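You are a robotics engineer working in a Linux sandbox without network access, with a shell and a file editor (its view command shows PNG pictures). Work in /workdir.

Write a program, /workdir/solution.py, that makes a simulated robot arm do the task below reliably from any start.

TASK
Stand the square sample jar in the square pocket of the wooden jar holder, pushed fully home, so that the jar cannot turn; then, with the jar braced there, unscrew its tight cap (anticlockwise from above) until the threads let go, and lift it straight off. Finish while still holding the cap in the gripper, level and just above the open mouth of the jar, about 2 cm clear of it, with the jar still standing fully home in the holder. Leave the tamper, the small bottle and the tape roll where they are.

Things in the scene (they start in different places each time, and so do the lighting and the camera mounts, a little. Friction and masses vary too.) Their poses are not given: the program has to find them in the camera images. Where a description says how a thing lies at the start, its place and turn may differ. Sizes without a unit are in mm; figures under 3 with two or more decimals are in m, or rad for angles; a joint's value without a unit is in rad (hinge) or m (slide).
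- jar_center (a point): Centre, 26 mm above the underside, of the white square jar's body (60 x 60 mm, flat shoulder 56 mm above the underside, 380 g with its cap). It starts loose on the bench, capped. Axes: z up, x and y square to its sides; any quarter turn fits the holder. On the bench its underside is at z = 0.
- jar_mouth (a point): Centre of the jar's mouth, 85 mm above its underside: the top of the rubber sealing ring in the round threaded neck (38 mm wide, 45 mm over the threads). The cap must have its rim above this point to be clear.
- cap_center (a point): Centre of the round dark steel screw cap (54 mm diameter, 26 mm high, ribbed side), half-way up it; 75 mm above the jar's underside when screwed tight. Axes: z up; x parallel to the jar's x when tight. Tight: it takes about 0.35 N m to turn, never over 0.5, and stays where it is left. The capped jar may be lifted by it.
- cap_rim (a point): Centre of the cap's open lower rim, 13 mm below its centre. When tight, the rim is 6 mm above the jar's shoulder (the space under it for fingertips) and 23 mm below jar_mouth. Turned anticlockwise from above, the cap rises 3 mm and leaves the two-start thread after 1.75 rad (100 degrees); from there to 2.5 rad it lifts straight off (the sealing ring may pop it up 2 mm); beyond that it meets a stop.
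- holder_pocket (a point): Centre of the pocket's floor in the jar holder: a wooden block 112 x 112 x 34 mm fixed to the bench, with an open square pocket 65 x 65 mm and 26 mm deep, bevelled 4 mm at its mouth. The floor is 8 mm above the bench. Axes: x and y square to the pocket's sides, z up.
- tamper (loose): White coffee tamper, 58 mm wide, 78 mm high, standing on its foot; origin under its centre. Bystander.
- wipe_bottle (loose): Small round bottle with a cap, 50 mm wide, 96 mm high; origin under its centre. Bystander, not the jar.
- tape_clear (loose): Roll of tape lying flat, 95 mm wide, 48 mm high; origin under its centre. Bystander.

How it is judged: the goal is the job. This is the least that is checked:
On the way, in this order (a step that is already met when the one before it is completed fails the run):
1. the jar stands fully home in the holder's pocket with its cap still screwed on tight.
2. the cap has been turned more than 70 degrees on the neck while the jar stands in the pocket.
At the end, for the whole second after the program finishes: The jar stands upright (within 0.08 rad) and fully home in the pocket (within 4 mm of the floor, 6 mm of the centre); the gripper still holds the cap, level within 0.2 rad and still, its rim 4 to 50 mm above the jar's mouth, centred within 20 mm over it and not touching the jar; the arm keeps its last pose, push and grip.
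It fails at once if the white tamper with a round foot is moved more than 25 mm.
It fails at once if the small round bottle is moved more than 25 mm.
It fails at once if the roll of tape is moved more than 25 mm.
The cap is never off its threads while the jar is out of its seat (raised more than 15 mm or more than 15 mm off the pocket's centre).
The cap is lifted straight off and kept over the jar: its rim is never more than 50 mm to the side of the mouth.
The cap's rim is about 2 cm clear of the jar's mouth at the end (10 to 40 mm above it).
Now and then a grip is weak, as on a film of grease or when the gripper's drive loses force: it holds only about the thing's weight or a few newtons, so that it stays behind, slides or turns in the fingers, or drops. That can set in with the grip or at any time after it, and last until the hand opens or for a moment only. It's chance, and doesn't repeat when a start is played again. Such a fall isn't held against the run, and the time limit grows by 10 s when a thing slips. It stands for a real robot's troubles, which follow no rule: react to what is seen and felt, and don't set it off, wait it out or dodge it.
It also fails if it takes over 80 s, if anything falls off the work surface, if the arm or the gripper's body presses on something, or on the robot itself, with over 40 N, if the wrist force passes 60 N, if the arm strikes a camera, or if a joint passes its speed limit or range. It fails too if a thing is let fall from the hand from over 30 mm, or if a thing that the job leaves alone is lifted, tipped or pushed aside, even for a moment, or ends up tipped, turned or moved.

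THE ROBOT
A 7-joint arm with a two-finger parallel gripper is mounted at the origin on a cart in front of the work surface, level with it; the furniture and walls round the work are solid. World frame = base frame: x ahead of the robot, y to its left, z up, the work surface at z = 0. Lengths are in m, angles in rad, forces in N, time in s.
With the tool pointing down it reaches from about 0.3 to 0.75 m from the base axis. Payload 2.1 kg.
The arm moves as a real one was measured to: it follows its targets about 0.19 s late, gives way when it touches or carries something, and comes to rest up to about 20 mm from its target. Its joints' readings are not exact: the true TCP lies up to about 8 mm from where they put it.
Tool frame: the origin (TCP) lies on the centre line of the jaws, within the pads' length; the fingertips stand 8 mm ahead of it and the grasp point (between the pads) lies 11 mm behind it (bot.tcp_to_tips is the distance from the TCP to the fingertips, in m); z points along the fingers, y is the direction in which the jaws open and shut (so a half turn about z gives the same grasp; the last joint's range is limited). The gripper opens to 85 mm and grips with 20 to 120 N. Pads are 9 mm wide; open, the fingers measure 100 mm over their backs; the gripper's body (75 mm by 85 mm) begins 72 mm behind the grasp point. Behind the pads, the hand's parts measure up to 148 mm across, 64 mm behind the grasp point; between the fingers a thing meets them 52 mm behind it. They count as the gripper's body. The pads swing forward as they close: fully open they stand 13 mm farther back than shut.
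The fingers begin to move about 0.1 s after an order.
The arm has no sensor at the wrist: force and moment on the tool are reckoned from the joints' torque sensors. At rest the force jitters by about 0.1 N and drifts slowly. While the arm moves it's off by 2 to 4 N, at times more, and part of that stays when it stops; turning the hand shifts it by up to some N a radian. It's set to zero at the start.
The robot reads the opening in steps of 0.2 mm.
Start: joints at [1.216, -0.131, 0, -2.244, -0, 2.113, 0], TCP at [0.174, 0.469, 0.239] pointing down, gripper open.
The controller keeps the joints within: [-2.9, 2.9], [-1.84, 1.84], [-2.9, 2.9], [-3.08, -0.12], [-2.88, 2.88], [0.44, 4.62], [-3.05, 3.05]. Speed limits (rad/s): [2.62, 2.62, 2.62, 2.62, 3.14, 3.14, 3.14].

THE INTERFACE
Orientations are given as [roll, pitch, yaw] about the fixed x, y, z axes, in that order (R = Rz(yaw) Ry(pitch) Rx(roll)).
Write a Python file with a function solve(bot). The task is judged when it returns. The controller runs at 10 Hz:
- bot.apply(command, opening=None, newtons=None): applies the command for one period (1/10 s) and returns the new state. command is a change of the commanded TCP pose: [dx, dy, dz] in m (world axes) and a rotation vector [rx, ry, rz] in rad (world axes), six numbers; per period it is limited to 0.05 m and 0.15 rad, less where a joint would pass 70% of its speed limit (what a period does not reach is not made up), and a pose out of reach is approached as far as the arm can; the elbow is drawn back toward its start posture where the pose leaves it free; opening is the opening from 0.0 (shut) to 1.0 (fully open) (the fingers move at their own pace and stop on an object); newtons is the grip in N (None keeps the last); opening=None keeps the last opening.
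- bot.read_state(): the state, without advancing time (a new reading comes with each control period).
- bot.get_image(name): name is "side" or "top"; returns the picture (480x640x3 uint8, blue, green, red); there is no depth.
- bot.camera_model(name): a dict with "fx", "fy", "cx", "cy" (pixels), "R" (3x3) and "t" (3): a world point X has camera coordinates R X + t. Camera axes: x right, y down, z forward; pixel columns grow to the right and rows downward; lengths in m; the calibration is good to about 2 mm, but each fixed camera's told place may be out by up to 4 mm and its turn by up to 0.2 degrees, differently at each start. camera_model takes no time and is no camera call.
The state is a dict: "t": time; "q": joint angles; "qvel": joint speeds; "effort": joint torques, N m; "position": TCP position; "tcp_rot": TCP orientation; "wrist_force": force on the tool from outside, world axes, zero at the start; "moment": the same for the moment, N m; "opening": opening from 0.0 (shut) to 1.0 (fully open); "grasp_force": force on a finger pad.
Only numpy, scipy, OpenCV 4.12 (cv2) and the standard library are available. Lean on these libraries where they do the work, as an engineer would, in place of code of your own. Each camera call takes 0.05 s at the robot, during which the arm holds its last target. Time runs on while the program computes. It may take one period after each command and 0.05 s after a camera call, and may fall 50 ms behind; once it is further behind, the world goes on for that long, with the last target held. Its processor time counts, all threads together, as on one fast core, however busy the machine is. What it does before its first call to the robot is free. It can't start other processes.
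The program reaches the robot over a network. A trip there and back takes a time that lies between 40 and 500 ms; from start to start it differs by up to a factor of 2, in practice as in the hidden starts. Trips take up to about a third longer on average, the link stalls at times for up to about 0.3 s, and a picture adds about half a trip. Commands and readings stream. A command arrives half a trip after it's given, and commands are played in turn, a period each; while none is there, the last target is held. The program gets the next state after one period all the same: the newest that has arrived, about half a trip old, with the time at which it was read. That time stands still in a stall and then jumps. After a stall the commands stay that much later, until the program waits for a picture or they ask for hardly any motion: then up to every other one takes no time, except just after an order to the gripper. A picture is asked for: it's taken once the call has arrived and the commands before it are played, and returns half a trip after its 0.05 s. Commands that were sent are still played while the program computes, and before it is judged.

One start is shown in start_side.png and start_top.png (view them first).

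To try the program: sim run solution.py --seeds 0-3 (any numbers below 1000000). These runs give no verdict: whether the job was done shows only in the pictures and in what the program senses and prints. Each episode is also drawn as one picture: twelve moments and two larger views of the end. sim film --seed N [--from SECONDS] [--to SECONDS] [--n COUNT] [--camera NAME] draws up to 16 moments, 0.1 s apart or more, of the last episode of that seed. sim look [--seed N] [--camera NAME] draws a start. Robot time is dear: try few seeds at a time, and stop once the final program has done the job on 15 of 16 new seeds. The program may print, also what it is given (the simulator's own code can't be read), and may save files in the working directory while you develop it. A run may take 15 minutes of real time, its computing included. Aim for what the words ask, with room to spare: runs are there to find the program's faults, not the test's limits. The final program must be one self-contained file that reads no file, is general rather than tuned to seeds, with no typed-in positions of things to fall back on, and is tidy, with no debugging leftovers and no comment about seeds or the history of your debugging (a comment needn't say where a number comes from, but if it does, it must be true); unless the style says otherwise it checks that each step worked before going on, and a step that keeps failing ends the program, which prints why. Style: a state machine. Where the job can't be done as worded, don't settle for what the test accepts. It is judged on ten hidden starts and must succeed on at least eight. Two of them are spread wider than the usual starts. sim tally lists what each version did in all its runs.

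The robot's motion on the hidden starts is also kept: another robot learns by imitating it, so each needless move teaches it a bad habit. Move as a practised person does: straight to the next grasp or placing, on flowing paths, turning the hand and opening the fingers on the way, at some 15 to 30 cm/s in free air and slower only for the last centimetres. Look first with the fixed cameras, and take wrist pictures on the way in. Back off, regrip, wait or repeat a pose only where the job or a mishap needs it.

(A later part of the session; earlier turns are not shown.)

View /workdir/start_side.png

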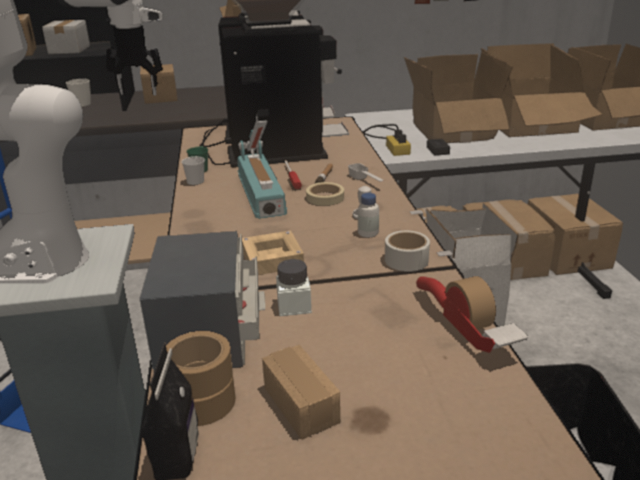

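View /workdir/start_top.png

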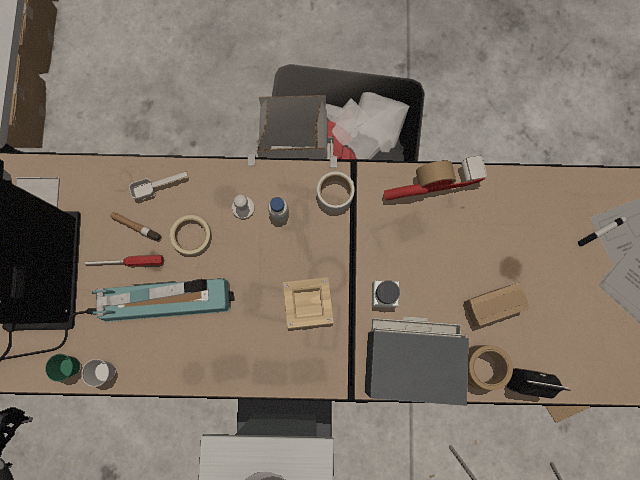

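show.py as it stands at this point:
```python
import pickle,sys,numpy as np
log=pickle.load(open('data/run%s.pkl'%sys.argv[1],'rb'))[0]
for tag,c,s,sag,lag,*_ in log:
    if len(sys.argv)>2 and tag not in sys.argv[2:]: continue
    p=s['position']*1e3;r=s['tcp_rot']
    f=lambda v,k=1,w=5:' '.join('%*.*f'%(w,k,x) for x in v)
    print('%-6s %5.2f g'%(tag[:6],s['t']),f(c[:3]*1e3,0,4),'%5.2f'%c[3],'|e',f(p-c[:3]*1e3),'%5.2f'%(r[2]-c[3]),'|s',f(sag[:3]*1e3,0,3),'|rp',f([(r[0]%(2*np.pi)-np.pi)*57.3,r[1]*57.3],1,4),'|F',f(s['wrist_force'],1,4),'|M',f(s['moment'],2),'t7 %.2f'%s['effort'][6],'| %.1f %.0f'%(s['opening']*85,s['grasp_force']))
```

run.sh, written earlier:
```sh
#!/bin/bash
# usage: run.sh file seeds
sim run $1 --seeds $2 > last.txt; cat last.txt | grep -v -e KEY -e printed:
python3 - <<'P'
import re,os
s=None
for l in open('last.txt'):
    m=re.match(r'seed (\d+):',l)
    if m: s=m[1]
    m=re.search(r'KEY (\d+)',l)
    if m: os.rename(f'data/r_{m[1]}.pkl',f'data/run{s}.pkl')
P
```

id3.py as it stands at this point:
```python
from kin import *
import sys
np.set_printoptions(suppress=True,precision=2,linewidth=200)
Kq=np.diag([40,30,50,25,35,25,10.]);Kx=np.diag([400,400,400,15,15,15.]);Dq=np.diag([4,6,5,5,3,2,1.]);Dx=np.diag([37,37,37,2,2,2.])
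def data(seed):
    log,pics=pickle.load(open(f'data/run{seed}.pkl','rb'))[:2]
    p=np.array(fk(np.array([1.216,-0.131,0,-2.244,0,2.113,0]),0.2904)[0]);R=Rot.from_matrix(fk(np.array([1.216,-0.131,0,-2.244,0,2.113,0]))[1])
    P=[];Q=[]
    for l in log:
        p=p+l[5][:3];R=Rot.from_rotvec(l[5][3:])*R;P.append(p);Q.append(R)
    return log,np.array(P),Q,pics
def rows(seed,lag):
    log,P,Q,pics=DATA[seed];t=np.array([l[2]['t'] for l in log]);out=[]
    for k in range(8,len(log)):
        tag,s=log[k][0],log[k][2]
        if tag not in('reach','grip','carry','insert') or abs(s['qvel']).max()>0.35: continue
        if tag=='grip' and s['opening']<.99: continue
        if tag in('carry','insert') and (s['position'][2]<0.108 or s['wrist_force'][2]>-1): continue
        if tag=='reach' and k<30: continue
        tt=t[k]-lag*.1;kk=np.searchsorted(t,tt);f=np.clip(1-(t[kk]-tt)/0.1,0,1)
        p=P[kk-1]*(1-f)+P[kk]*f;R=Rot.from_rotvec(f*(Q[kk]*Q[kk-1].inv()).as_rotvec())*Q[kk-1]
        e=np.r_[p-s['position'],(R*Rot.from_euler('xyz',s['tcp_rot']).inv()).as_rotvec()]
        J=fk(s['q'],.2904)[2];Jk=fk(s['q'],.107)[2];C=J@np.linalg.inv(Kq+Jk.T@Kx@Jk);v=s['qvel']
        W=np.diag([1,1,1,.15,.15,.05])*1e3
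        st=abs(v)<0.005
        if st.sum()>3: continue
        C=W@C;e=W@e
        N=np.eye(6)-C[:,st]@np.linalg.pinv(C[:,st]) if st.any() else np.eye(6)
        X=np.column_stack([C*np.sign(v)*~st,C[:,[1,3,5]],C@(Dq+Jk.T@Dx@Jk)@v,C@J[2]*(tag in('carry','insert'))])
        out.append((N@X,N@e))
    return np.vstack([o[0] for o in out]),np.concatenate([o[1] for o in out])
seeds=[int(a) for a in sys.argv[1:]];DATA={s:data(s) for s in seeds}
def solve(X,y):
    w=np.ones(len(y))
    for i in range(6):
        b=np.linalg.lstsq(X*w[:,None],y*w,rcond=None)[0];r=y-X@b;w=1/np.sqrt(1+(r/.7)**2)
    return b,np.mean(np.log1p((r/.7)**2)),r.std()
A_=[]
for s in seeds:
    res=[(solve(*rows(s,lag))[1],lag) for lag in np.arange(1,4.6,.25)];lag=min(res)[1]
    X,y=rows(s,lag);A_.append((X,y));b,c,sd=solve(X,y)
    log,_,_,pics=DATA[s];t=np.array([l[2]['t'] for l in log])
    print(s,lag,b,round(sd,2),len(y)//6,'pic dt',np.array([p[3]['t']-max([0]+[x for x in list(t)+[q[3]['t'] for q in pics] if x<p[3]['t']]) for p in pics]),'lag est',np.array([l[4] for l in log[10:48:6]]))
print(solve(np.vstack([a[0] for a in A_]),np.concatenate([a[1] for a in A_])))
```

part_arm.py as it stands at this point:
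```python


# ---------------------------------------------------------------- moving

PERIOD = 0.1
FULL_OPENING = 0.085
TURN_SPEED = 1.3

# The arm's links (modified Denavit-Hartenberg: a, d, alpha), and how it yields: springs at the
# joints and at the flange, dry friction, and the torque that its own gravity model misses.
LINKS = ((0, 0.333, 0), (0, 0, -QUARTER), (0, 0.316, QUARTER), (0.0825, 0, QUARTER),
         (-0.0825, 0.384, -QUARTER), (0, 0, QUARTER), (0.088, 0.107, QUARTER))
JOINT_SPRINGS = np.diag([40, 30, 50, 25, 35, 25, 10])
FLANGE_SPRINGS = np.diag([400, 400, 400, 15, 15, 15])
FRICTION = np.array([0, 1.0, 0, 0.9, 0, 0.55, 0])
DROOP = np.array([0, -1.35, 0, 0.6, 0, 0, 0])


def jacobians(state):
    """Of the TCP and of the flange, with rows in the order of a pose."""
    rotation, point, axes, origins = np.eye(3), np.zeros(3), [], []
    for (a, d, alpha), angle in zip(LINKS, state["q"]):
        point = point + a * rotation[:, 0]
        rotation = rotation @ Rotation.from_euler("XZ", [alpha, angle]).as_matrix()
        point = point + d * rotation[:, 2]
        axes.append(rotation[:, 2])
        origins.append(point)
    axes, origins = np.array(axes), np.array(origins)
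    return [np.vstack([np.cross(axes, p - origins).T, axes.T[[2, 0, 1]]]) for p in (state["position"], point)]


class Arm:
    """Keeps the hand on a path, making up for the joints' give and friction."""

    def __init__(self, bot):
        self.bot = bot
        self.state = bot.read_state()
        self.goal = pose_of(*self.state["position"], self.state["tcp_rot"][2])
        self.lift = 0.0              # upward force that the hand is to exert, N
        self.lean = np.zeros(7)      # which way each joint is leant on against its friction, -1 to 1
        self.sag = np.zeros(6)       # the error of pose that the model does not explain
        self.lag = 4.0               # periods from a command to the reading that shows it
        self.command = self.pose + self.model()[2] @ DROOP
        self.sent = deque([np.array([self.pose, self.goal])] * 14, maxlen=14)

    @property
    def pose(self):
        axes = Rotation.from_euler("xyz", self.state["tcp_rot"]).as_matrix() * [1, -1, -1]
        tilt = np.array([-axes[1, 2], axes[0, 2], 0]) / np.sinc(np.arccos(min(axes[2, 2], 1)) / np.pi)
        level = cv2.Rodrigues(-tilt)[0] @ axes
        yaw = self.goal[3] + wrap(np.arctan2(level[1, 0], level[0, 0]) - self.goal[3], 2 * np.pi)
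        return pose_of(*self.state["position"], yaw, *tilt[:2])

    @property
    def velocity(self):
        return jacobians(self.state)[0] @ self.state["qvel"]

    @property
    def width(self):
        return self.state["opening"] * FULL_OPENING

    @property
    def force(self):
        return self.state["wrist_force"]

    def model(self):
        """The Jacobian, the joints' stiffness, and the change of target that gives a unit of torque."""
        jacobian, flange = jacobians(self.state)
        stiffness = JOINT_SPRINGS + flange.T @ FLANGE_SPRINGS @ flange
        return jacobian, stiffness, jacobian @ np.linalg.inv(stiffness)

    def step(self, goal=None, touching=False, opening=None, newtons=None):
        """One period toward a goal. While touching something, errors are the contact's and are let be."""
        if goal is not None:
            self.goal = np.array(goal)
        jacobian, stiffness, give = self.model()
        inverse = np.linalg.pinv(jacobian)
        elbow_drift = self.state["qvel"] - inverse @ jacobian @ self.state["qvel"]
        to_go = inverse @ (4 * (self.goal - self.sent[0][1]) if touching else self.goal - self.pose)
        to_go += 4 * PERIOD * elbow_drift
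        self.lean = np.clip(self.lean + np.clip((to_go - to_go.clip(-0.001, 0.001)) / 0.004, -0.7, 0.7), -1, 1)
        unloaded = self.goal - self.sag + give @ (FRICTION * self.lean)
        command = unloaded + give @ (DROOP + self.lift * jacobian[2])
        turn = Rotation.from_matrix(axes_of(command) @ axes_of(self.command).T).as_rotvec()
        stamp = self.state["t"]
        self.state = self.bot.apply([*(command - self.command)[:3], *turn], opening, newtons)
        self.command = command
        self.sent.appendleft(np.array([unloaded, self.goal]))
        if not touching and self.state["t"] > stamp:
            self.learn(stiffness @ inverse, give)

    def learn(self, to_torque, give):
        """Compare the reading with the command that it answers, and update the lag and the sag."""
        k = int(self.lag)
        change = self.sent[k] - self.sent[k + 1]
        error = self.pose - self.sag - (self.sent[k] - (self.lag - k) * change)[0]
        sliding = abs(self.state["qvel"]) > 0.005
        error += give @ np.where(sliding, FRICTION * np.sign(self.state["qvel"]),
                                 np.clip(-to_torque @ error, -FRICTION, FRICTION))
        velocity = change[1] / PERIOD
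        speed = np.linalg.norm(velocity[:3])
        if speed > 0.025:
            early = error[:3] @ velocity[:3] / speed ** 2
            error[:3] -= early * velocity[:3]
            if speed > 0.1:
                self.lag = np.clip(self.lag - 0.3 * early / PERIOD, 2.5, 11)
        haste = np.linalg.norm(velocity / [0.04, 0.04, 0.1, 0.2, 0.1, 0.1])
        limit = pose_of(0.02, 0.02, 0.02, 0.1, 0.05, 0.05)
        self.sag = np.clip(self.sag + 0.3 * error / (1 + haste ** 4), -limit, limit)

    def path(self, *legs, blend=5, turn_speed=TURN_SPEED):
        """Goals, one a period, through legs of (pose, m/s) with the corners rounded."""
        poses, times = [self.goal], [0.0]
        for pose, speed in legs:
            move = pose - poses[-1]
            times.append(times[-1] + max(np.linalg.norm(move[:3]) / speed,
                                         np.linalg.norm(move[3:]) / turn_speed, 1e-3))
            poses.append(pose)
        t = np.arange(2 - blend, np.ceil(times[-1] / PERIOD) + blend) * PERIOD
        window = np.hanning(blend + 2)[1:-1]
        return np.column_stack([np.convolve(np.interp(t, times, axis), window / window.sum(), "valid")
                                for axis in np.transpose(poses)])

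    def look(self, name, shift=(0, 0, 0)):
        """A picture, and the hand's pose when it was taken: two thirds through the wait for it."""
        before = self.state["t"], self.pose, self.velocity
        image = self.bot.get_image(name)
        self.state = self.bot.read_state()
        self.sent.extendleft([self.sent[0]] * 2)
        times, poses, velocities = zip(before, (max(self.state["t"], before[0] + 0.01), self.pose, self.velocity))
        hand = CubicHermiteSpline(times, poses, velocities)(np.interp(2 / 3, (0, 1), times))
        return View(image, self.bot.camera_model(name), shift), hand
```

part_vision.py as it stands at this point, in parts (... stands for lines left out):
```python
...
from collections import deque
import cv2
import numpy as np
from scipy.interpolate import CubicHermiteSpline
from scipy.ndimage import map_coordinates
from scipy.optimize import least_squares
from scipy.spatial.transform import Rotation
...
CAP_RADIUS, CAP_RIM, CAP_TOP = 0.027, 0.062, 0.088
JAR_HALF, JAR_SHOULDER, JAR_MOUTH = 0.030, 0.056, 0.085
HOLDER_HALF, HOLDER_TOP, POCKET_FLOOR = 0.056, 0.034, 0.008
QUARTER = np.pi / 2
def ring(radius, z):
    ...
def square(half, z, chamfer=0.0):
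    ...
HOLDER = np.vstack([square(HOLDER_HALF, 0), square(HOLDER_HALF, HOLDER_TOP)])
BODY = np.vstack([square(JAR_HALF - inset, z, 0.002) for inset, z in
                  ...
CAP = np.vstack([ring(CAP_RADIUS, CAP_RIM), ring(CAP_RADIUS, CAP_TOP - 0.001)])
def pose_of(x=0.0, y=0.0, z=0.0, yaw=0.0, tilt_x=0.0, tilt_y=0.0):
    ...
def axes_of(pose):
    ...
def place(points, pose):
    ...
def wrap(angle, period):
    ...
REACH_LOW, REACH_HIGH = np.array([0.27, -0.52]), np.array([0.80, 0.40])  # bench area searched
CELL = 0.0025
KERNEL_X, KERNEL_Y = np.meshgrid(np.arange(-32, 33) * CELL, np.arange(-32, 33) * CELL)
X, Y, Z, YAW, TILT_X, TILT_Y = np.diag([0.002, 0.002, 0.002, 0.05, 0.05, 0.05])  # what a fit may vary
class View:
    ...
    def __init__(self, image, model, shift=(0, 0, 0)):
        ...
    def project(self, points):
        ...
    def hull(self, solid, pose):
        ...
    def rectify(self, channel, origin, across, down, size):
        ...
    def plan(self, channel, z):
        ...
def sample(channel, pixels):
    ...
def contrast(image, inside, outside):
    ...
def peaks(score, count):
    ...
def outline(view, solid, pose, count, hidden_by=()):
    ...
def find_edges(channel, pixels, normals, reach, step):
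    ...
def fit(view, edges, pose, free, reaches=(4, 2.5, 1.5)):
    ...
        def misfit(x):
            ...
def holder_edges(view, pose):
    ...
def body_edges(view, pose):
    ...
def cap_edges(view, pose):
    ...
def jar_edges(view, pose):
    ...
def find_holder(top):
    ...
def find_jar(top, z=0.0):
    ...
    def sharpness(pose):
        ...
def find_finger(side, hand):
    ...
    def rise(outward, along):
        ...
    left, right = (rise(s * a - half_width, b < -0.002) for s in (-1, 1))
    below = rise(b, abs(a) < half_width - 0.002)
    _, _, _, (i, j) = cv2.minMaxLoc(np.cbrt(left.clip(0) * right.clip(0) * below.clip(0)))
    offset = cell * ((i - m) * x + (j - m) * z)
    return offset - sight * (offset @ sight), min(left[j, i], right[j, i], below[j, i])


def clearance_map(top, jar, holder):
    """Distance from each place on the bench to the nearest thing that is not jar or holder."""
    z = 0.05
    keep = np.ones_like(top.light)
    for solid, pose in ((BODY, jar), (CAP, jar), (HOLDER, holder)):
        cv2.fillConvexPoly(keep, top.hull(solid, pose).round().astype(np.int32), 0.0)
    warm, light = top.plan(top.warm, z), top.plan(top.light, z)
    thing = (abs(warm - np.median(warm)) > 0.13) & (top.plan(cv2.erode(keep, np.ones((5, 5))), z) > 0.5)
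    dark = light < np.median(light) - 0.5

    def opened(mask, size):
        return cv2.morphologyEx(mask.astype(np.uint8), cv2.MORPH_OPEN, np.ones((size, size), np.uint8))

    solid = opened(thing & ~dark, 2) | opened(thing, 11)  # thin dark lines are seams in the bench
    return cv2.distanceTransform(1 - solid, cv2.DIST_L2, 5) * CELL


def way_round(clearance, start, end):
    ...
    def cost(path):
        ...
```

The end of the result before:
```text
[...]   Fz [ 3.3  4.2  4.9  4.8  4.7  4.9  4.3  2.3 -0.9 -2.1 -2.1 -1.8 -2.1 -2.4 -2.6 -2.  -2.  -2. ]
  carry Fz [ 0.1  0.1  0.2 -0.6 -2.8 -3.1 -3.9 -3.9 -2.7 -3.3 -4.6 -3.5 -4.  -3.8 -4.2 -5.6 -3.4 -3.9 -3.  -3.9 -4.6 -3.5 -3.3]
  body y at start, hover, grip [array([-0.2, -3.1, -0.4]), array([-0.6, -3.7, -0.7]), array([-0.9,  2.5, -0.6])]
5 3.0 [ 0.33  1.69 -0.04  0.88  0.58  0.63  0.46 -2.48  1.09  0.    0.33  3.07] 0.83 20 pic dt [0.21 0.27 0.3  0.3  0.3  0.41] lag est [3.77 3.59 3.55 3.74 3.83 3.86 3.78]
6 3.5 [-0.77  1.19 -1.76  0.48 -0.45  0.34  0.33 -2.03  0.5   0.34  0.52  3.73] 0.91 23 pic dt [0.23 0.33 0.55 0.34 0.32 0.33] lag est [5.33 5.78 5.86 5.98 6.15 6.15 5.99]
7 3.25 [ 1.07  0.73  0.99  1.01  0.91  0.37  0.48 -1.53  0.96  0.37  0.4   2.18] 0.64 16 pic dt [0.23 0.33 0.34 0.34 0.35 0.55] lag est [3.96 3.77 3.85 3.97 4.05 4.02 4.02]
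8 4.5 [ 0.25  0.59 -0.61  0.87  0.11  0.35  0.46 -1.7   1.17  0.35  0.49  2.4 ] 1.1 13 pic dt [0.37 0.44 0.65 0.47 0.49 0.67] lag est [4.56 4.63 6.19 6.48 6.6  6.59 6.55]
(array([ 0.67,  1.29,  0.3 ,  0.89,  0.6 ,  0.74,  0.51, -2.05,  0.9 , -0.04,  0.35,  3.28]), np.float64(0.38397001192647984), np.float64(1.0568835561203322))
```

```bash
cd /workdir; cat > dr.py <<'E'
import pickle,sys,cv2,numpy as np
from part_vision import *
np.set_printoptions(suppress=True,precision=1,linewidth=200)
def draw(img, view, items, c, h=32, S=7):
    u, v = np.round(view.project(c)).astype(int)
    im = cv2.resize(img[v-h:v+h, u-h:u+h], None, fx=S, fy=S, interpolation=cv2.INTER_CUBIC); im=(255*(im/255.)**.7).astype(np.uint8)
    for s,pose in items:
        p = (view.hull(s, pose) - [u-h, v-h] + 0.5) * S - 0.5
        cv2.polylines(im, [np.round(p*16).astype(np.int32)], True, (0, 255, 0), 1, cv2.LINE_AA, 4)
    return im
E
cat > z.py <<'E'
from dr import *
L=[]
for seed in (6,7,8):
    log,pics,M=pickle.load(open('data/run%s.pkl'%seed,'rb'))[:3]
    top=View(pics[0][2],M['top']);side=View(pics[1][2],M['side'])
    h,_=find_holder(top);j,_=find_jar(top)
    js,_=fit(side,jar_edges,j,(X,Z),(6,4,2.5,1.5));sh=(js-j)[:3]
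    V=View(pics[1][2],M['side'],sh)
    L.append(np.hstack([draw(p[2],V,[(BODY,j),(CAP,j)],j[:3]+[0,0,.045],S=9) for p in pics[1:4]]))
    for p in pics[1:4]:
        V=View(p[2],M['side'],sh); print(seed,p[0],'cap z',(fit(V,cap_edges,j,(X,Z))[0]-j)[2]*1e3,'body z',(fit(V,body_edges,j,(X,Z))[0]-j)[2]*1e3, (fit(V,jar_edges,j,(X,Z,YAW,TILT_X))[0]-j)*[1e3,1e3,1e3,57,57,57])
    print([ (np.round((l[2]['position']-l[1][:3])*1e3,1),l[2]['wrist_force'].round(1)) for l in log if l[0]=='grip'][-3:],pics[3][3]['position']*1e3-[l[1][:3] for l in log if l[0]=='grip'][-1]*1e3,pics[3][3]['wrist_force'])
cv2.imwrite('pics/z.png',np.vstack(L))
E
python3 z.py
```

View /workdir/pics/z.png

```text
6 look cap z 2.2146422428423573 body z -0.42049507938093406 [ 0.5  0.  -1.4 -0.4 -3.5  0. ]
6 reach cap z 2.4779362674173 body z -0.9816796561074488 [ 0.6  0.  -2.2  0.4 -4.3  0. ]
6 grip cap z 4.285185685059255 body z 1.7016669456412499 [ 0.8  0.   1.   1.3 -2.8  0. ]
[(array([-0.4, -0.3, -0.5]), array([-0.2, -3.2, -0. ])), (array([-0.2, -0.1, -0.7]), array([-0.4, -3.4,  0. ])), (array([ 0. , -1.6, -0.3]), array([-0.4, -4.4,  1.7]))] [ 0.6 -1.   1. ] [ 0.5 -2.4  2. ]
7 look cap z 0.5729977041770522 body z -0.12665381236630927 [-0.3  0.   1.3 -0.   2.9  0. ]
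7 reach cap z 0.5573076673257841 body z -1.2387429310515254 [ 0.7  0.  -1.7  1.1 -4.1  0. ]
7 grip cap z 5.68115701106585 body z 2.3166478852292682 [ 0.7  0.   1.1  1.7 -4.4  0. ]
[(array([ 0.2, -0.3, -3. ]), array([-1.2, -1.4,  1.9])), (array([ 0.2, -0.4, -3.5]), array([-0.9, -1.9,  2.6])), (array([ 0.3, -2.2, -3.2]), array([-0.5, -3.3,  4.4]))] [ 0.4 -1.  -1.9] [ 0.3 -1.8  2.5]
8 look cap z 0.6754881281180533 body z -2.2878688042384945 [ 0.8  0.  -2.2 -1.2 -3.2  0. ]
8 reach cap z 1.3809501521189556 body z -2.657582915787578 [ 1.4  0.  -3.9 -0.5 -5.1  0. ]
8 grip cap z 5.441222941499971 body z 1.923942749286942 [-0.7  0.   1.  -1.  -4.1  0. ]
[(array([ 0.2, -1.1, -4.1]), array([-0.3,  5.6, -0.9])), (array([ 0.5, -0.7, -4.5]), array([-0.7,  4.8, -0.5])), (array([ 0.7, -0.4, -4.9]), array([-0.4,  4.9, -0.3]))] [-0.6  0.4 -3.3] [-0.3  5.4  0.2]
```

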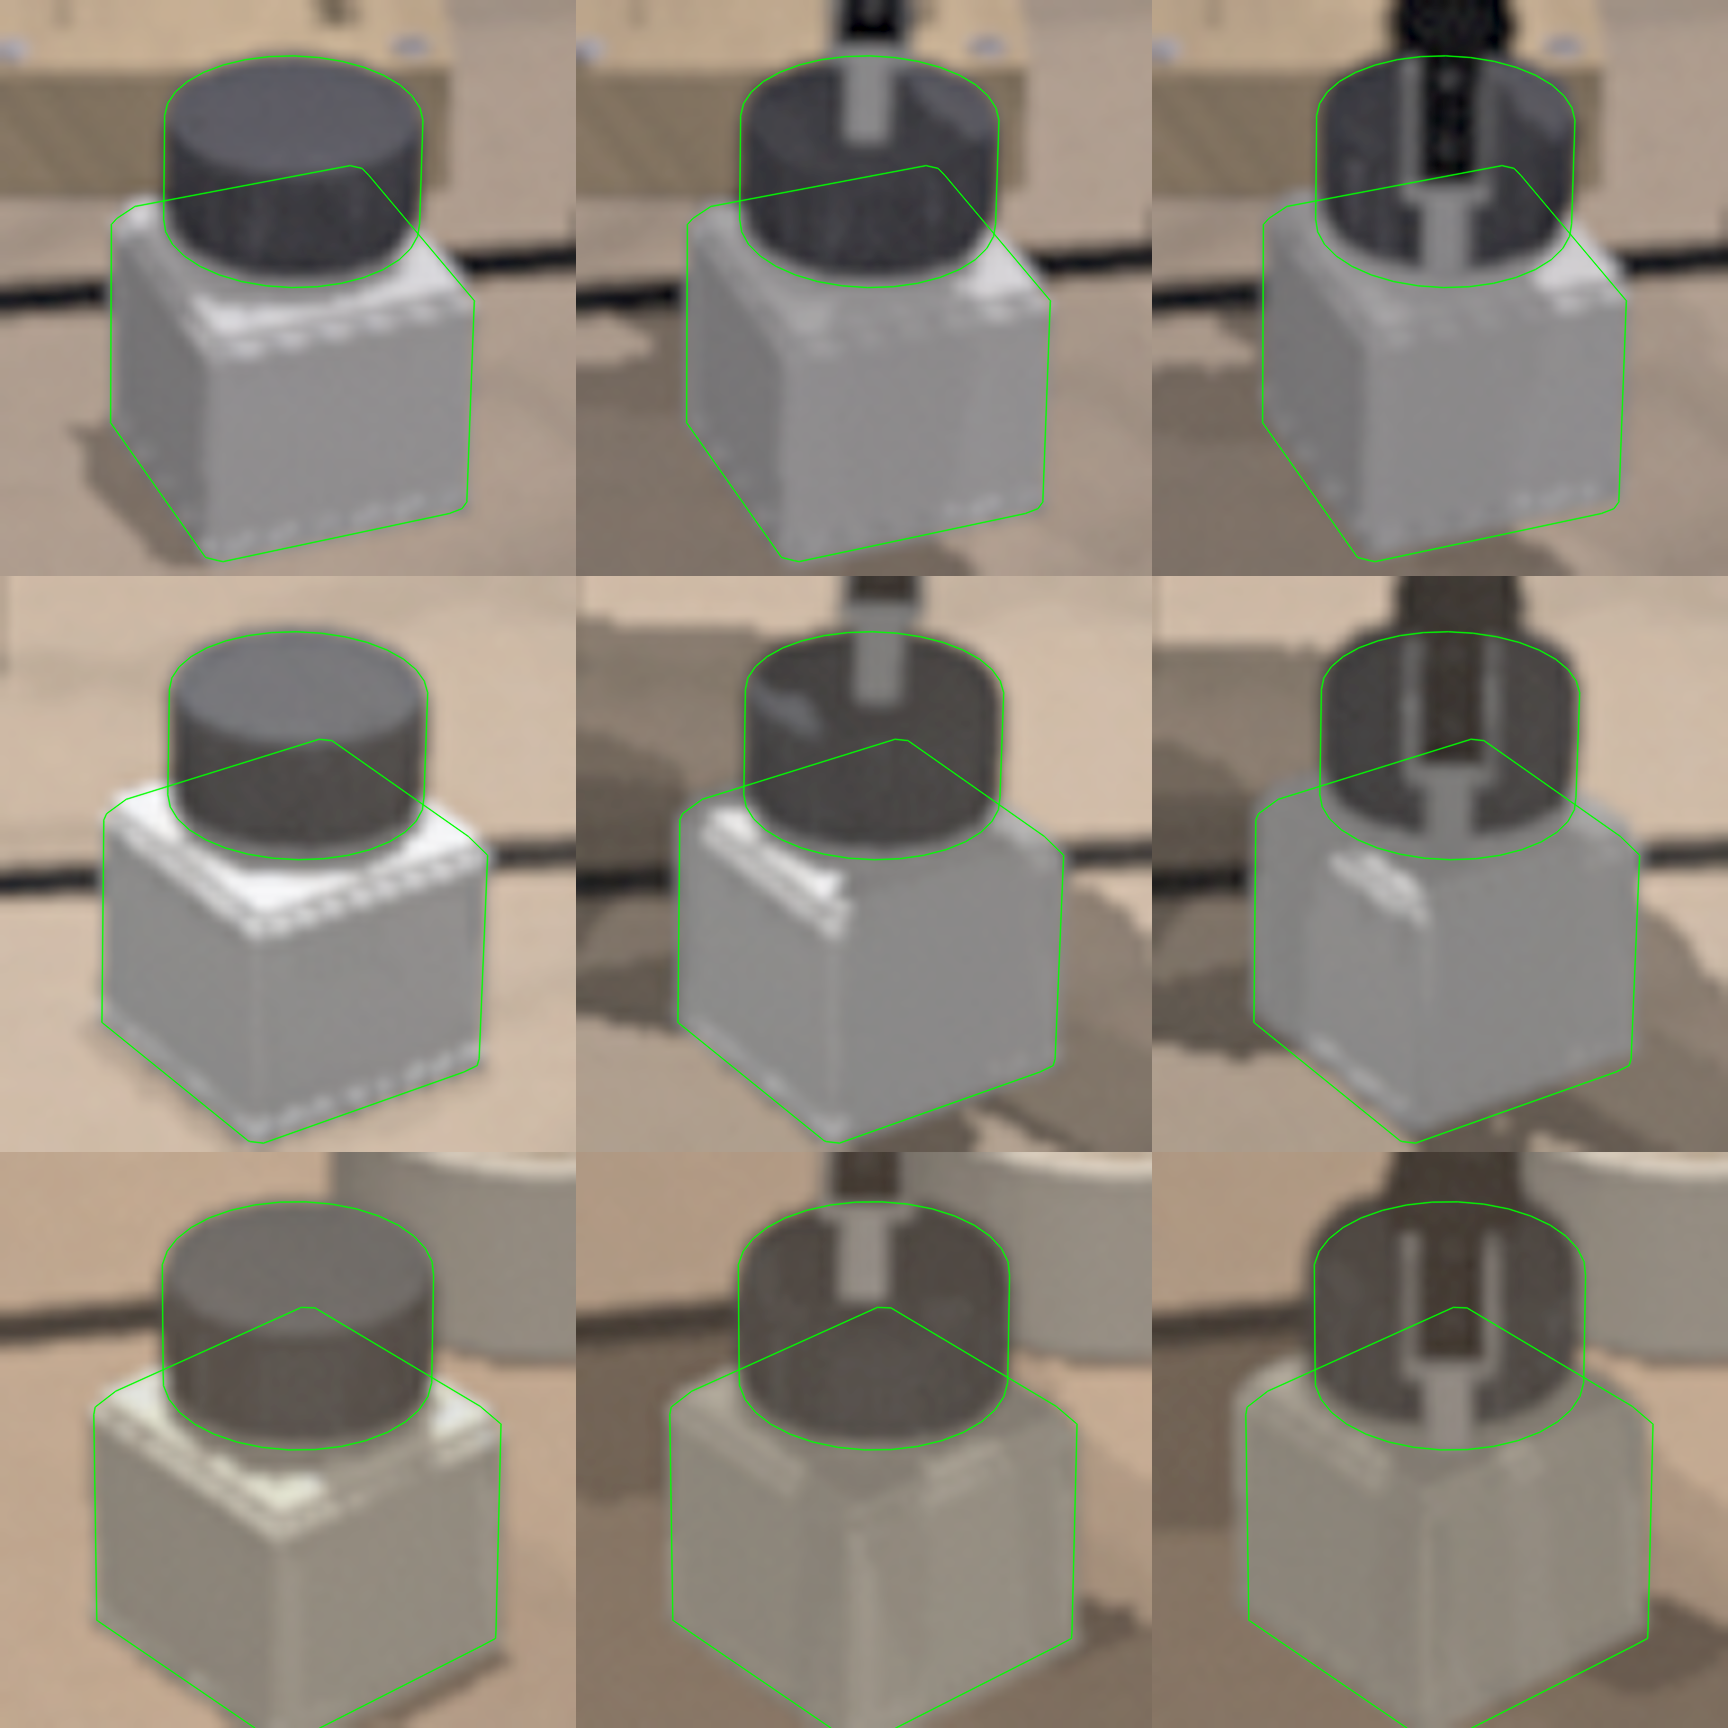

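```bash
cd /workdir; cat > probe.py <<'E'
class Job(Job):
    def grip(self):
        self.offset[1]-=0.007
        super().grip()
        arm=self.arm
        for _ in range(3): arm.step(touching=True)
        arm.look('side')
        for goal in arm.path((above(arm.goal,0.015),0.05)):
            arm.lift=3.7; arm.step(goal,True)
        for _ in range(4): arm.step(touching=True)
        arm.look('side')
        for goal in arm.path((above(arm.goal,-0.018),0.05)):
            arm.lift=0; arm.step(goal,True)
        for _ in range(4): arm.step(touching=True)
        for _ in range(6): arm.step(touching=True,opening=1)
        arm.look('side')
E
for s in 5 6 7 8; do cp data/run$s.pkl data/run10$s.pkl; done
cat solution.py probe.py part_log.py > dbg.py; ./run.sh dbg.py 6-7
cat > z.py <<'E'
from dr import *
for seed in (6,7):
    log,pics,M=pickle.load(open('data/run%s.pkl'%seed,'rb'))[:3]
    top=View(pics[0][2],M['top']);side=View(pics[1][2],M['side'])
    h,_=find_holder(top);j,_=find_jar(top)
    js,_=fit(side,body_edges,j,(X,Z),(6,4,2.5,1.5));sh=(js-j)[:3]
    for n,p in enumerate(pics[1:]):
        V=View(p[2],M['side'],sh);j0=j+pose_of(z=0.013*(n==4)); print(seed,n,'cap z %.1f'%((fit(V,cap_edges,j0,(X,Z))[0]-j)[2]*1e3),'body z %.1f'%((fit(V,body_edges,j0,(X,Z))[0]-j)[2]*1e3),'hand',(p[3]['position']-j[:3])*1e3,'roll %.1f'%((p[3]['tcp_rot'][0]%(2*np.pi)-np.pi)*57),p[3]['wrist_force'])
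E
python3 z.py
```

```text
seed 6: ran (12.77 s, 0.11 s of it while the program computed)
  peaks (forces smoothed over 0.04 s; joint_speed as a share of its limit): {'wrist_N': 8.41, 'joint_speed': 0.27}
    0.6 [ 0.6157 -0.1068  0.      1.4463] [ 0.6059 -0.2801  0.      0.2145] [0.0009 0.     0.0025] [0.0009 0.     0.0037] [0.9583 1.     0.785  0.7833]
    5.4 finger [ 0.0006 -0.0008 -0.0012] 0.56496894 5.991086741738965
    7.2 moved [-0.0008 -0.0029  0.      0.0179] 0.9 gap [0.0004 0.0042 0.0697] width 0.05025351288056207 115.23617411468877
seed 7: ran (12.58 s, 0.11 s of it while the program computed)
  peaks (forces smoothed over 0.04 s; joint_speed as a share of its limit): {'wrist_N': 8.5, 'joint_speed': 0.25}
    0.6 [ 0.47   -0.1279  0.      1.2943] [ 0.583  -0.2757  0.      0.4589] [-0.0047  0.     -0.0009] [-0.0056  0.      0.0007] [0.9667 1.     0.8056 0.6083]
    5.2 finger [ 0.0012 -0.0002 -0.    ] 0.43624917 4.0119224826856845
    7.0 moved [-0.0005 -0.0023  0.      0.0437] 0.8666666666666667 gap [-0.0003  0.0028  0.0695] width 0.050417740046838404 115.66605091575184
seed 6 drawn, picture: /workdir/pics/film_31_6.png
seed 7 drawn, picture: /workdir/pics/film_31_7.png
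2 run
6 0 cap z 2.6 body z 0.0 hand [-432.3  748.7  237.1] roll 0.0 [0.1 0.1 0.1]
6 1 cap z 2.9 body z -0.6 hand [  1.1   3.4 103.4] roll 0.1 [-1.6 -2.6  1.1]
6 2 cap z 1.9 body z -1.7 hand [-0.7 -5.5 71.2] roll 0.3 [ 0.4 -2.5 -0.4]
6 3 cap z 1.9 body z -1.6 hand [-0.7 -5.6 71.2] roll 0.2 [ 0.7 -2.7 -0.1]
6 4 cap z 14.9 body z 11.7 hand [ 1.8 -6.6 85.5] roll 0.2 [ 0.  -2.1 -4. ]
6 5 cap z 2.4 body z -1.3 hand [-1.3 -5.8 68.2] roll 0.2 [-0.6 -2.1  0.9]
7 0 cap z 0.7 body z 0.0 hand [-409.3  744.3  237.1] roll 0.0 [-0.1  0.1  0.2]
7 1 cap z 0.8 body z -1.1 hand [  1.1   3.4 103.1] roll 0.1 [-0.9 -2.2  2.5]
7 2 cap z 2.7 body z -1.2 hand [-1.5 -6.5 69.9] roll 0.2 [ 0.8 -1.8  2.1]
7 3 cap z 2.6 body z -1.1 hand [-1.6 -6.5 69.9] roll 0.3 [ 0.8 -1.2  2.5]
7 4 cap z 17.6 body z 13.2 hand [ 1.4 -8.  85.6] roll 0.2 [ 0.2 -3.4 -3.2]
7 5 cap z 2.7 body z -0.9 hand [-1.7 -7.2 66.8] roll 0.3 [ 0.1 -2.4  1.9]
```

```bash
cd /workdir; python3 - <<'E'
s=open('id3.py').read()
s=s.replace("p=np.array(fk(np.array([1.216,-0.131,0,-2.244,0,2.113,0]),0.2904)[0]);R=Rot.from_matrix(fk(np.array([1.216,-0.131,0,-2.244,0,2.113,0]))[1])","p=pics[0][3]['position'];R=Rot.from_euler('xyz',pics[0][3]['tcp_rot'])")
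open('id3.py','w').write(s)
E
python3 id3.py 105 106 107 108 6 7 | tail -3
cat > probe.py <<'E'
class Job(Job):
    def lift_off(self):
        arm=self.arm
        for goal in arm.path((arm.goal+pose_of(yaw=0.65),0.05),turn_speed=0.6): arm.step(goal,True)
        for _ in range(5): arm.step(touching=True)
        arm.look('side')
        for goal in arm.path((pose_of(*arm.goal[:3],self.home[3]+2.2),0.05)): arm.step(goal,True)
        return super().lift_off()
E
cat solution.py probe.py part_log.py > dbg.py; ./run.sh dbg.py 7;python3 show.py 7 lift_off | cut -c1-170
```

```text
6 3.75 [ 0.21 -0.2  -0.35  0.39  0.26  0.25  0.46 -0.2   0.64  0.25  0.39  0.  ] 1.24 13 pic dt [0.23 0.33 0.55 0.34 0.33 0.35 0.33] lag est [5.33 5.78 5.86 5.98 6.15 6.15 5.99]
7 3.0 [ 1.02 -0.23  0.97  0.72  0.93  0.28  0.34 -0.23  0.78  0.28  0.65  0.  ] 0.83 13 pic dt [0.23 0.33 0.34 0.34 0.36 0.35 0.35] lag est [3.96 3.77 3.84 3.96 4.05 4.01 4.01]
(array([ 0.89,  1.26,  0.65,  0.82,  0.77,  0.87,  0.5 , -1.34,  0.67, -0.32,  0.44,  3.37]), np.float64(0.39889447965642744), np.float64(1.0999851861897911))
seed 7: ran (20.69 s, 0.12 s of it while the program computed)
  peaks (forces smoothed over 0.04 s; joint_speed as a share of its limit): {'wrist_N': 10.11, 'joint_speed': 0.43}
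    0.6 [ 0.47   -0.1279  0.      1.2943] [ 0.583  -0.2757  0.      0.4589] [-0.0047  0.     -0.0009] [-0.0056  0.      0.0007] [0.9667 1.     0.8056 0.6083]
    5.2 finger [ 0.0012 -0.0002 -0.    ] 0.4364197 4.016598728614702
    7.0 moved [0.0007 0.0033 0.     0.0438] 0.8 gap [ 0.0005 -0.0052  0.07  ] width 0.05025351288056207 115.19502709076733
    9.1 aim [-0.0008  0.     -0.0026] 0.9333333333333333 [-0.0008  0.     -0.002  -0.0154 -0.0003 -0.0058] 0.75 hand [-0.0025 -0.0006  0.0394  0.0251  0.0054 -0.0001]
    11.4 seat [-0.0006  0.0005 -0.0017  0.0011 -0.001  -0.0014] [-1.4999 -1.4011  9.7936]
    19.3 end [-0.0002 -0.0024  0.0007 -0.0012 -0.0097  0.0007] 0.05025351288056207
seed 7 drawn, picture: /workdir/pics/film_32_7.png
1 run
lift_o 13.70 g  468 -133   76  1.33 |e   0.8  -1.3   1.0 -0.35 |s   1   3  -3 |rp -0.3 -0.0 |F -1.1 -1.0  7.0 |M -0.25  0.33 -0.02 t7 -0.56 | 50.3 116
lift_o 13.81 g  468 -133   76  1.35 |e   0.8  -1.3   1.0 -0.25 |s   1   3  -3 |rp -0.3  0.0 |F  0.2 -0.7  8.5 |M -0.17  0.10 -0.09 t7 -0.40 | 50.3 116
lift_o 13.90 g  468 -133   76  1.39 |e   0.8  -1.4   1.0 -0.21 |s   1   3  -3 |rp -0.3  0.1 |F -1.1 -0.6  7.4 |M -0.21  0.22 -0.00 t7 -0.30 | 50.3 116
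lift_o 14.01 g  468 -133   76  1.45 |e   0.8  -1.4   1.0 -0.20 |s   1   3  -3 |rp -0.3  0.1 |F -0.1 -0.0  6.7 |M -0.20  0.08 -0.07 t7 -0.41 | 50.3 116
lift_o 14.11 g  468 -133   76  1.51 |e   0.8  -1.4   1.1 -0.23 |s   1   3  -3 |rp -0.3  0.2 |F  0.7 -0.2  6.2 |M -0.21 -0.02 -0.10 t7 -0.49 | 50.3 116
lift_o 14.21 g  468 -133   76  1.57 |e   0.8  -1.4   1.0 -0.28 |s   1   3  -3 |rp -0.3  0.2 |F -0.5 -0.9  6.4 |M -0.24  0.10 -0.01 t7 -0.52 | 50.3 116
lift_o 14.31 g  468 -133   76  1.63 |e   0.8  -1.4   1.0 -0.33 |s   1   3  -3 |rp -0.3  0.2 |F -0.6 -0.6  7.0 |M -0.18  0.13 -0.01 t7 -0.54 | 50.3 116
lift_o 14.40 g  468 -133   76  1.69 |e   0.8  -1.4   1.0 -0.36 |s   1   3  -3 |rp -0.3  0.2 |F -0.5 -1.5  6.8 |M -0.33  0.11  0.01 t7 -0.58 | 50.3 116
lift_o 14.50 g  468 -133   76  1.75 |e   0.8  -1.4   1.1 -0.38 |s   1   3  -3 |rp -0.3  0.2 |F -0.8 -1.6  6.9 |M -0.36  0.12  0.02 t7 -0.45 | 50.3 116
lift_o 14.60 g  468 -133   76  1.81 |e   0.8  -1.4   1.1 -0.39 |s   1   3  -3 |rp -0.3  0.3 |F -1.0 -1.0  5.4 |M -0.41  0.04  0.03 t7 -0.46 | 50.3 116
lift_o 14.70 g  468 -133   76  1.87 |e   0.9  -1.4   1.2 -0.40 |s   1   3  -3 |rp -0.3  0.3 |F  0.2 -1.0  5.2 |M -0.40 -0.17 -0.01 t7 -0.43 | 50.3 116
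lift_o 14.81 g  468 -133   76  1.92 |e   0.9  -1.5   1.2 -0.38 |s   1   3  -3 |rp -0.3  0.3 |F -0.2 -1.6  6.3 |M -0.42 -0.11  0.04 t7 -0.38 | 50.3 116
lift_o 14.91 g  468 -133   76  1.96 |e   0.9  -1.4   1.2 -0.36 |s   1   3  -3 |rp -0.3  0.3 |F  1.0 -1.9  6.5 |M -0.40 -0.23  0.00 t7 -0.50 | 50.3 116
lift_o 15.01 g  468 -133   76  1.98 |e   0.9  -1.4   1.2 -0.32 |s   1   3  -3 |rp -0.3  0.3 |F  0.3 -1.1  6.1 |M -0.31 -0.18  0.00 t7 -0.41 | 50.3 116
lift_o 15.11 g  468 -133   76  1.98 |e   0.9  -1.4   1.2 -0.26 |s   1   3  -3 |rp -0.2  0.3 |F  1.2 -1.0  6.9 |M -0.28 -0.30 -0.05 t7 -0.52 | 50.3 116
lift_o 15.21 g  468 -133   76  1.98 |e   0.9  -1.4   1.2 -0.20 |s   1   3  -3 |rp -0.2  0.4 |F  0.5 -1.1  5.9 |M -0.37 -0.27 -0.01 t7 -0.51 | 50.3 116
lift_o 15.31 g  468 -133   76  1.98 |e   1.2  -1.4   1.3 -0.15 |s   1   3  -3 |rp -0.2  0.4 |F  2.5 -0.1  4.9 |M -0.01 -0.72 -0.18 t7 -0.55 | 50.3 116
lift_o 15.39 g  468 -133   76  1.98 |e   1.9  -0.9   1.5 -0.11 |s   1   3  -3 |rp -0.3  0.5 |F  1.0 -2.8  5.1 |M -0.72 -0.37 -0.34 t7 -0.75 | 50.3 116
lift_o 15.51 g  468 -133   76  1.98 |e   2.0  -1.0   1.5 -0.08 |s   1   3  -3 |rp -0.3  0.5 |F  0.4 -1.7  4.7 |M -0.53 -0.38 -0.74 t7 -1.12 | 50.3 115
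lift_o 15.60 g  468 -133   76  1.98 |e   2.0  -1.0   1.5 -0.07 |s   1   3  -3 |rp -0.3  0.5 |F  0.2 -1.9  5.0 |M -0.60 -0.32 -0.82 t7 -1.28 | 50.3 115
lift_o 16.26 g  468 -133   76  1.97 |e   1.9  -1.1   1.5 -0.06 |s   1   3  -3 |rp -0.3  0.5 |F  0.5 -1.0  5.0 |M -0.35 -0.39 -0.84 t7 -1.30 | 50.3 115
lift_o 16.36 g  468 -133   76  1.93 |e   1.9  -1.1   1.5 -0.01 |s   1   3  -3 |rp -0.3  0.5 |F  0.5 -1.0  5.0 |M -0.35 -0.40 -0.84 t7 -1.30 | 50.3 115
lift_o 16.45 g  468 -133   76  1.84 |e   2.0  -1.1   1.5  0.07 |s   1   3  -3 |rp -0.3  0.5 |F  0.5 -0.9  5.0 |M -0.31 -0.40 -0.85 t7 -1.23 | 50.3 115
lift_o 16.55 g  468 -133   76  1.72 |e   1.9  -1.1   1.5  0.19 |s   1   3  -3 |rp -0.3  0.5 |F  0.6 -0.0  4.8 |M -0.10 -0.45 -0.84 t7 -0.82 | 50.3 115
lift_o 16.66 g  468 -133   76  1.59 |e   1.9  -1.2   1.5  0.32 |s   1   3  -3 |rp -0.3  0.5 |F  0.9  0.5  5.3 |M  0.12 -0.49 -0.52 t7 0.07 | 50.3 115
lift_o 16.76 g  468 -133   76  1.47 |e   1.9  -1.2   1.5  0.40 |s   1   3  -3 |rp -0.3  0.5 |F  1.3  0.4  4.6 |M  0.00 -0.60 -0.02 t7 0.61 | 50.3 116
lift_o 16.86 g  468 -133   76  1.37 |e   1.8  -1.3   1.5  0.43 |s   1   3  -3 |rp -0.3  0.5 |F  0.1 -0.1  5.8 |M -0.06 -0.08  0.07 t7 0.69 | 50.3 116
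lift_o 16.96 g  468 -133   76  1.31 |e   1.7  -1.6   1.4  0.38 |s   1   3  -3 |rp -0.4  0.5 |F -1.0 -1.0  6.7 |M -0.14  0.14  0.17 t7 0.76 | 50.3 116
lift_o 17.06 g  468 -133   76  1.28 |e   1.7  -1.8   1.4  0.29 |s   1   3  -3 |rp -0.4  0.5 |F -0.3 -0.0  5.6 |M -0.07  0.06  0.08 t7 0.50 | 50.3 116
lift_o 17.16 g  468 -133   76  1.28 |e   1.6  -1.9   1.4  0.18 |s   1   3  -3 |rp -0.4  0.5 |F -1.0 -0.6  6.7 |M -0.08  0.18  0.13 t7 0.51 | 50.3 116
lift_o 17.26 g  468 -133   76  1.28 |e   1.4  -2.0   1.3  0.10 |s   1   3  -3 |rp -0.4  0.5 |F  0.3  0.2  7.4 |M  0.09  0.05  0.03 t7 0.33 | 50.3 116
lift_o 17.35 g  468 -133   76  1.28 |e   1.3  -2.1   1.3  0.05 |s   1   3  -3 |rp -0.5  0.5 |F -0.6  0.7  7.5 |M  0.24  0.12  0.10 t7 0.42 | 50.3 116
lift_o 17.46 g  468 -133   77  1.28 |e   1.3  -2.1   0.8  0.02 |s   1   3  -3 |rp -0.5  0.5 |F -0.3  0.4  6.8 |M  0.15  0.07  0.08 t7 0.44 | 50.3 116
lift_o 17.54 g  469 -133   79  1.28 |e   1.2  -2.1  -1.2  0.02 |s   1   3  -3 |rp -0.5  0.5 |F  0.1  0.5  6.9 |M  0.18  0.03  0.06 t7 0.48 | 50.3 116
lift_o 17.65 g  469 -133   83  1.28 |e   1.1  -1.9  -5.2  0.01 |s   1   3  -3 |rp -0.5  0.5 |F  0.2  0.8  7.0 |M  0.24  0.01  0.05 t7 0.45 | 50.3 116
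lift_o 17.76 g  469 -133   88  1.28 |e   1.0  -1.7 -10.1  0.01 |s   1   3  -3 |rp -0.5  0.5 |F -0.1  0.9  5.0 |M  0.23  0.06  0.05 t7 0.49 | 50.3 116
lift_o 17.86 g  469 -134   94  1.28 |e   0.9  -1.4 -14.3  0.01 |s   1   3  -3 |rp -0.5  0.5 |F  0.1  1.3  0.8 |M  0.25 -0.09  0.02 t7 0.48 | 50.3 115
lift_o 17.96 g  469 -134  100  1.28 |e   0.5  -1.1 -18.3  0.01 |s   1   3  -3 |rp -0.5  0.5 |F -0.2  1.3 -1.1 |M  0.20 -0.03  0.03 t7 0.40 | 50.3 115
lift_o 18.06 g  469 -134  106  1.28 |e  -0.2  -1.2 -22.3  0.01 |s   1   3  -3 |rp -0.2  0.6 |F -0.7  1.0 -0.7 |M  0.23  0.07  0.05 t7 0.46 | 50.3 115
lift_o 18.16 g  470 -135  112  1.28 |e  -0.4  -1.5 -24.4  0.01 |s   1   3  -3 |rp -0.1  0.6 |F -1.3  0.2 -1.2 |M -0.00  0.15  0.08 t7 0.44 | 50.3 115
lift_o 18.26 g  470 -135  116  1.28 |e  -0.5  -2.0 -23.7  0.00 |s   1   3  -3 |rp  0.0  0.6 |F -0.8  0.3 -0.9 |M  0.13  0.16  0.04 t7 0.40 | 50.3 115
lift_o 18.36 g  470 -135  119  1.28 |e  -0.3  -2.5 -20.1  0.00 |s   1   3  -3 |rp  0.0  0.7 |F -1.0 -0.4 -0.1 |M -0.00  0.12  0.06 t7 0.41 | 50.3 115
lift_o 18.46 g  470 -135  120  1.28 |e   0.0  -3.1 -14.4  0.00 |s   1   3  -3 |rp -0.0  0.7 |F -1.0 -1.0 -1.5 |M -0.15  0.08  0.08 t7 0.46 | 50.3 115
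lift_o 18.56 g  470 -135  120  1.28 |e   0.3  -3.6  -8.4  0.00 |s   1   3  -3 |rp -0.1  0.7 |F -0.8 -0.5 -0.8 |M -0.09  0.08  0.06 t7 0.35 | 50.3 115
lift_o 18.65 g  470 -135  120  1.28 |e   0.4  -3.8  -3.9  0.00 |s   1   2  -3 |rp -0.2  0.7 |F -1.3 -0.4 -1.0 |M -0.10  0.16  0.11 t7 0.43 | 50.3 115
lift_o 18.75 g  470 -135  120  1.28 |e   0.3  -3.9  -0.7  0.00 |s   1   1  -3 |rp -0.2  0.7 |F -1.0 -0.7 -0.7 |M -0.09  0.11  0.07 t7 0.36 | 50.3 115
lift_o 18.86 g  470 -135  120  1.28 |e   0.2  -3.9   0.8  0.00 |s   1   0  -3 |rp -0.3  0.8 |F -0.2 -0.5 -0.9 |M -0.09  0.00  0.02 t7 0.34 | 50.3 115
lift_o 18.96 g  470 -135  120  1.28 |e   0.1  -3.9   0.9  0.00 |s   1   0  -3 |rp -0.3  0.8 |F -0.3 -0.8 -1.4 |M -0.13  0.03  0.04 t7 0.29 | 50.3 115
```

```bash
cd /workdir; python3 - <<'E'
s=open('part_arm.py').read()
def rep(a,b):
    global s
    assert s.count(a)==1,a
    s=s.replace(a,b)
rep("FRICTION = np.array([0, 1.0, 0, 0.9, 0, 0.55, 0])\nDROOP = np.array([0, -1.35, 0, 0.6, 0, 0, 0])","FRICTION = np.array([0.8, 1.1, 0.6, 0.8, 0.6, 0.7, 0.45])\nDROOP = np.array([0, -1.35, 0, 0.65, 0, -0.2, 0])")
rep("        self.command = self.pose + self.model()[2] @ DROOP\n","        self.wait = np.inf           # the shortest wait for a picture so far, which gauges the link\n        self.command = self.pose\n")
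rep("        self.sent.extendleft([self.sent[0]] * 2)\n","""        self.sent.extendleft([self.sent[0]] * 2)
        if before[0] > 0:
            self.wait = min(self.wait, self.state["t"] - before[0])
            self.lag = np.clip(1.8 + 2 / 3 * self.wait / PERIOD, 2.5, 11)
""")
rep('''    def look(self, name''','''    def hold(self, periods, **orders):
        for _ in range(periods):
            self.step(touching=True, **orders)

    def settle(self, across):
        """Wait, if need be, until the hand is at its goal: closely in the direction `across`."""
        for _ in range(15):
            miss = (self.pose + 0.15 * self.velocity - self.goal)[:4]
            if abs(miss[:3] @ across) < 0.002 and np.all(abs(miss) < [0.004, 0.004, 0.004, 0.06]):
                return
            self.step()

    def press_down(self, target, newtons, ledge=-np.inf):
        """Go down to the target and press there, or stop on whatever is met first.

        The goal runs only a little ahead of the hand, which bounds the force; less still until
        the hand has passed the height `ledge`. Returns how far above the target the hand stopped.
        """
        stalled = 0
        for _ in range(80):
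            z = self.pose[2]
            floor = ledge - 0.008 if z > ledge else z - 0.020
            lowest = max(target[2] - 0.002, floor, z - 0.020)
            goal = target.copy()
            goal[2] = min(self.goal[2], max(lowest, self.goal[2] - (0.004 if z > ledge else 0.006)))
            if goal[2] < target[2] + 0.002 and z < target[2] + 0.016:
                self.lift = max(-newtons, self.lift - 3.5)
            self.step(goal, touching=z < max(ledge, target[2]) + 0.006)
            pushing = z - goal[2] > 0.008 or self.lift == -newtons
            stalled = stalled + 1 if pushing and abs(self.velocity[2]) < 0.003 else 0
            if stalled >= (2 if z < target[2] + 0.004 else self.lag + 3) or self.width < EMPTY:
                break
        return self.pose[2] - target[2]

    def look(self, name''')
rep("TURN_SPEED = 1.3\n","EMPTY = 0.045            # with the fingers closer than this, the cap is not between them\nTURN_SPEED = 1.3\n")
open('part_arm.py','w').write(s)

s=open('part_vision.py').read()
rep('''def clearance_map(''','''def mouth_is_open(side, jar):
    """Whether the black sealing ring shows above the white neck."""
    toward = np.append(side.eye[:2] - jar[:2], 0) / np.linalg.norm(side.eye[:2] - jar[:2])
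    mouth, neck = (np.median(sample(side.light, side.project(place(ring(0.006, z), jar) + out * toward)))
                   for z, out in ((JAR_MOUTH, 0.006), (JAR_SHOULDER + 0.010, 0.020)))
    return neck - mouth > 0.35


def clearance_map(''')
open('part_vision.py','w').write(s)
E
cat > z.py <<'E'
from dr import *
L=[]
for seed in (105,106,107,108):
    log,pics,M=pickle.load(open('data/run%s.pkl'%seed,'rb'))[:3]
    top=View(pics[0][2],M['top']);side=View(pics[1][2],M['side'])
    h,_=find_holder(top);j,_=find_jar(top)
    js,_=fit(side,body_edges,j,(X,Z),(6,4,2.5,1.5));hs,_=fit(side,holder_edges,h+js-j,(X,Z));sh=(hs-h)[:3]
    V=View(pics[-1][2],M['side'],sh);jar=h+pose_of(z=0.008)
    toward = np.append(V.eye[:2] - jar[:2], 0) / np.linalg.norm(V.eye[:2] - jar[:2])
    print([np.median(sample(V.light, V.project(place(ring(0.006, z), jar) + out * toward))) for z, out in ((JAR_MOUTH, 0.006), (JAR_SHOULDER + 0.010, 0.020))])
    c0=jar+pose_of(z=0.044); c,q=fit(V,cap_edges,c0,(X,Z),(6,4,2.5,1.5));print((c-c0)[:3]*1e3,q)
    L.append(draw(pics[-1][2],V,[(CAP,c0),(ring(.019,.085),jar),(BODY,jar),(ring(.006,.085)+toward*.006,jar*[1,1,1,0,0,0]),(ring(.006,.066)+toward*.02,jar*[1,1,1,0,0,0])],jar[:3]+[0,0,.08],h=40,S=6))
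cv2.imwrite('pics/z.png',np.hstack(L))
E
python3 z.py
```

View /workdir/pics/z.png

```text
[np.float32(3.2355638), np.float32(4.8605156)]
[-1.6  0.  -4.5] 0.5625
[np.float32(3.6410446), np.float32(4.8230577)]
[ 0.3  0.  -5.3] 0.4375
[np.float32(3.492887), np.float32(4.7710094)]
[ 0.2  0.  -2.5] 0.6041666666666666
[np.float32(4.03458), np.float32(4.801276)]
[0.8 0.  0.8] 0.6041666666666666
```

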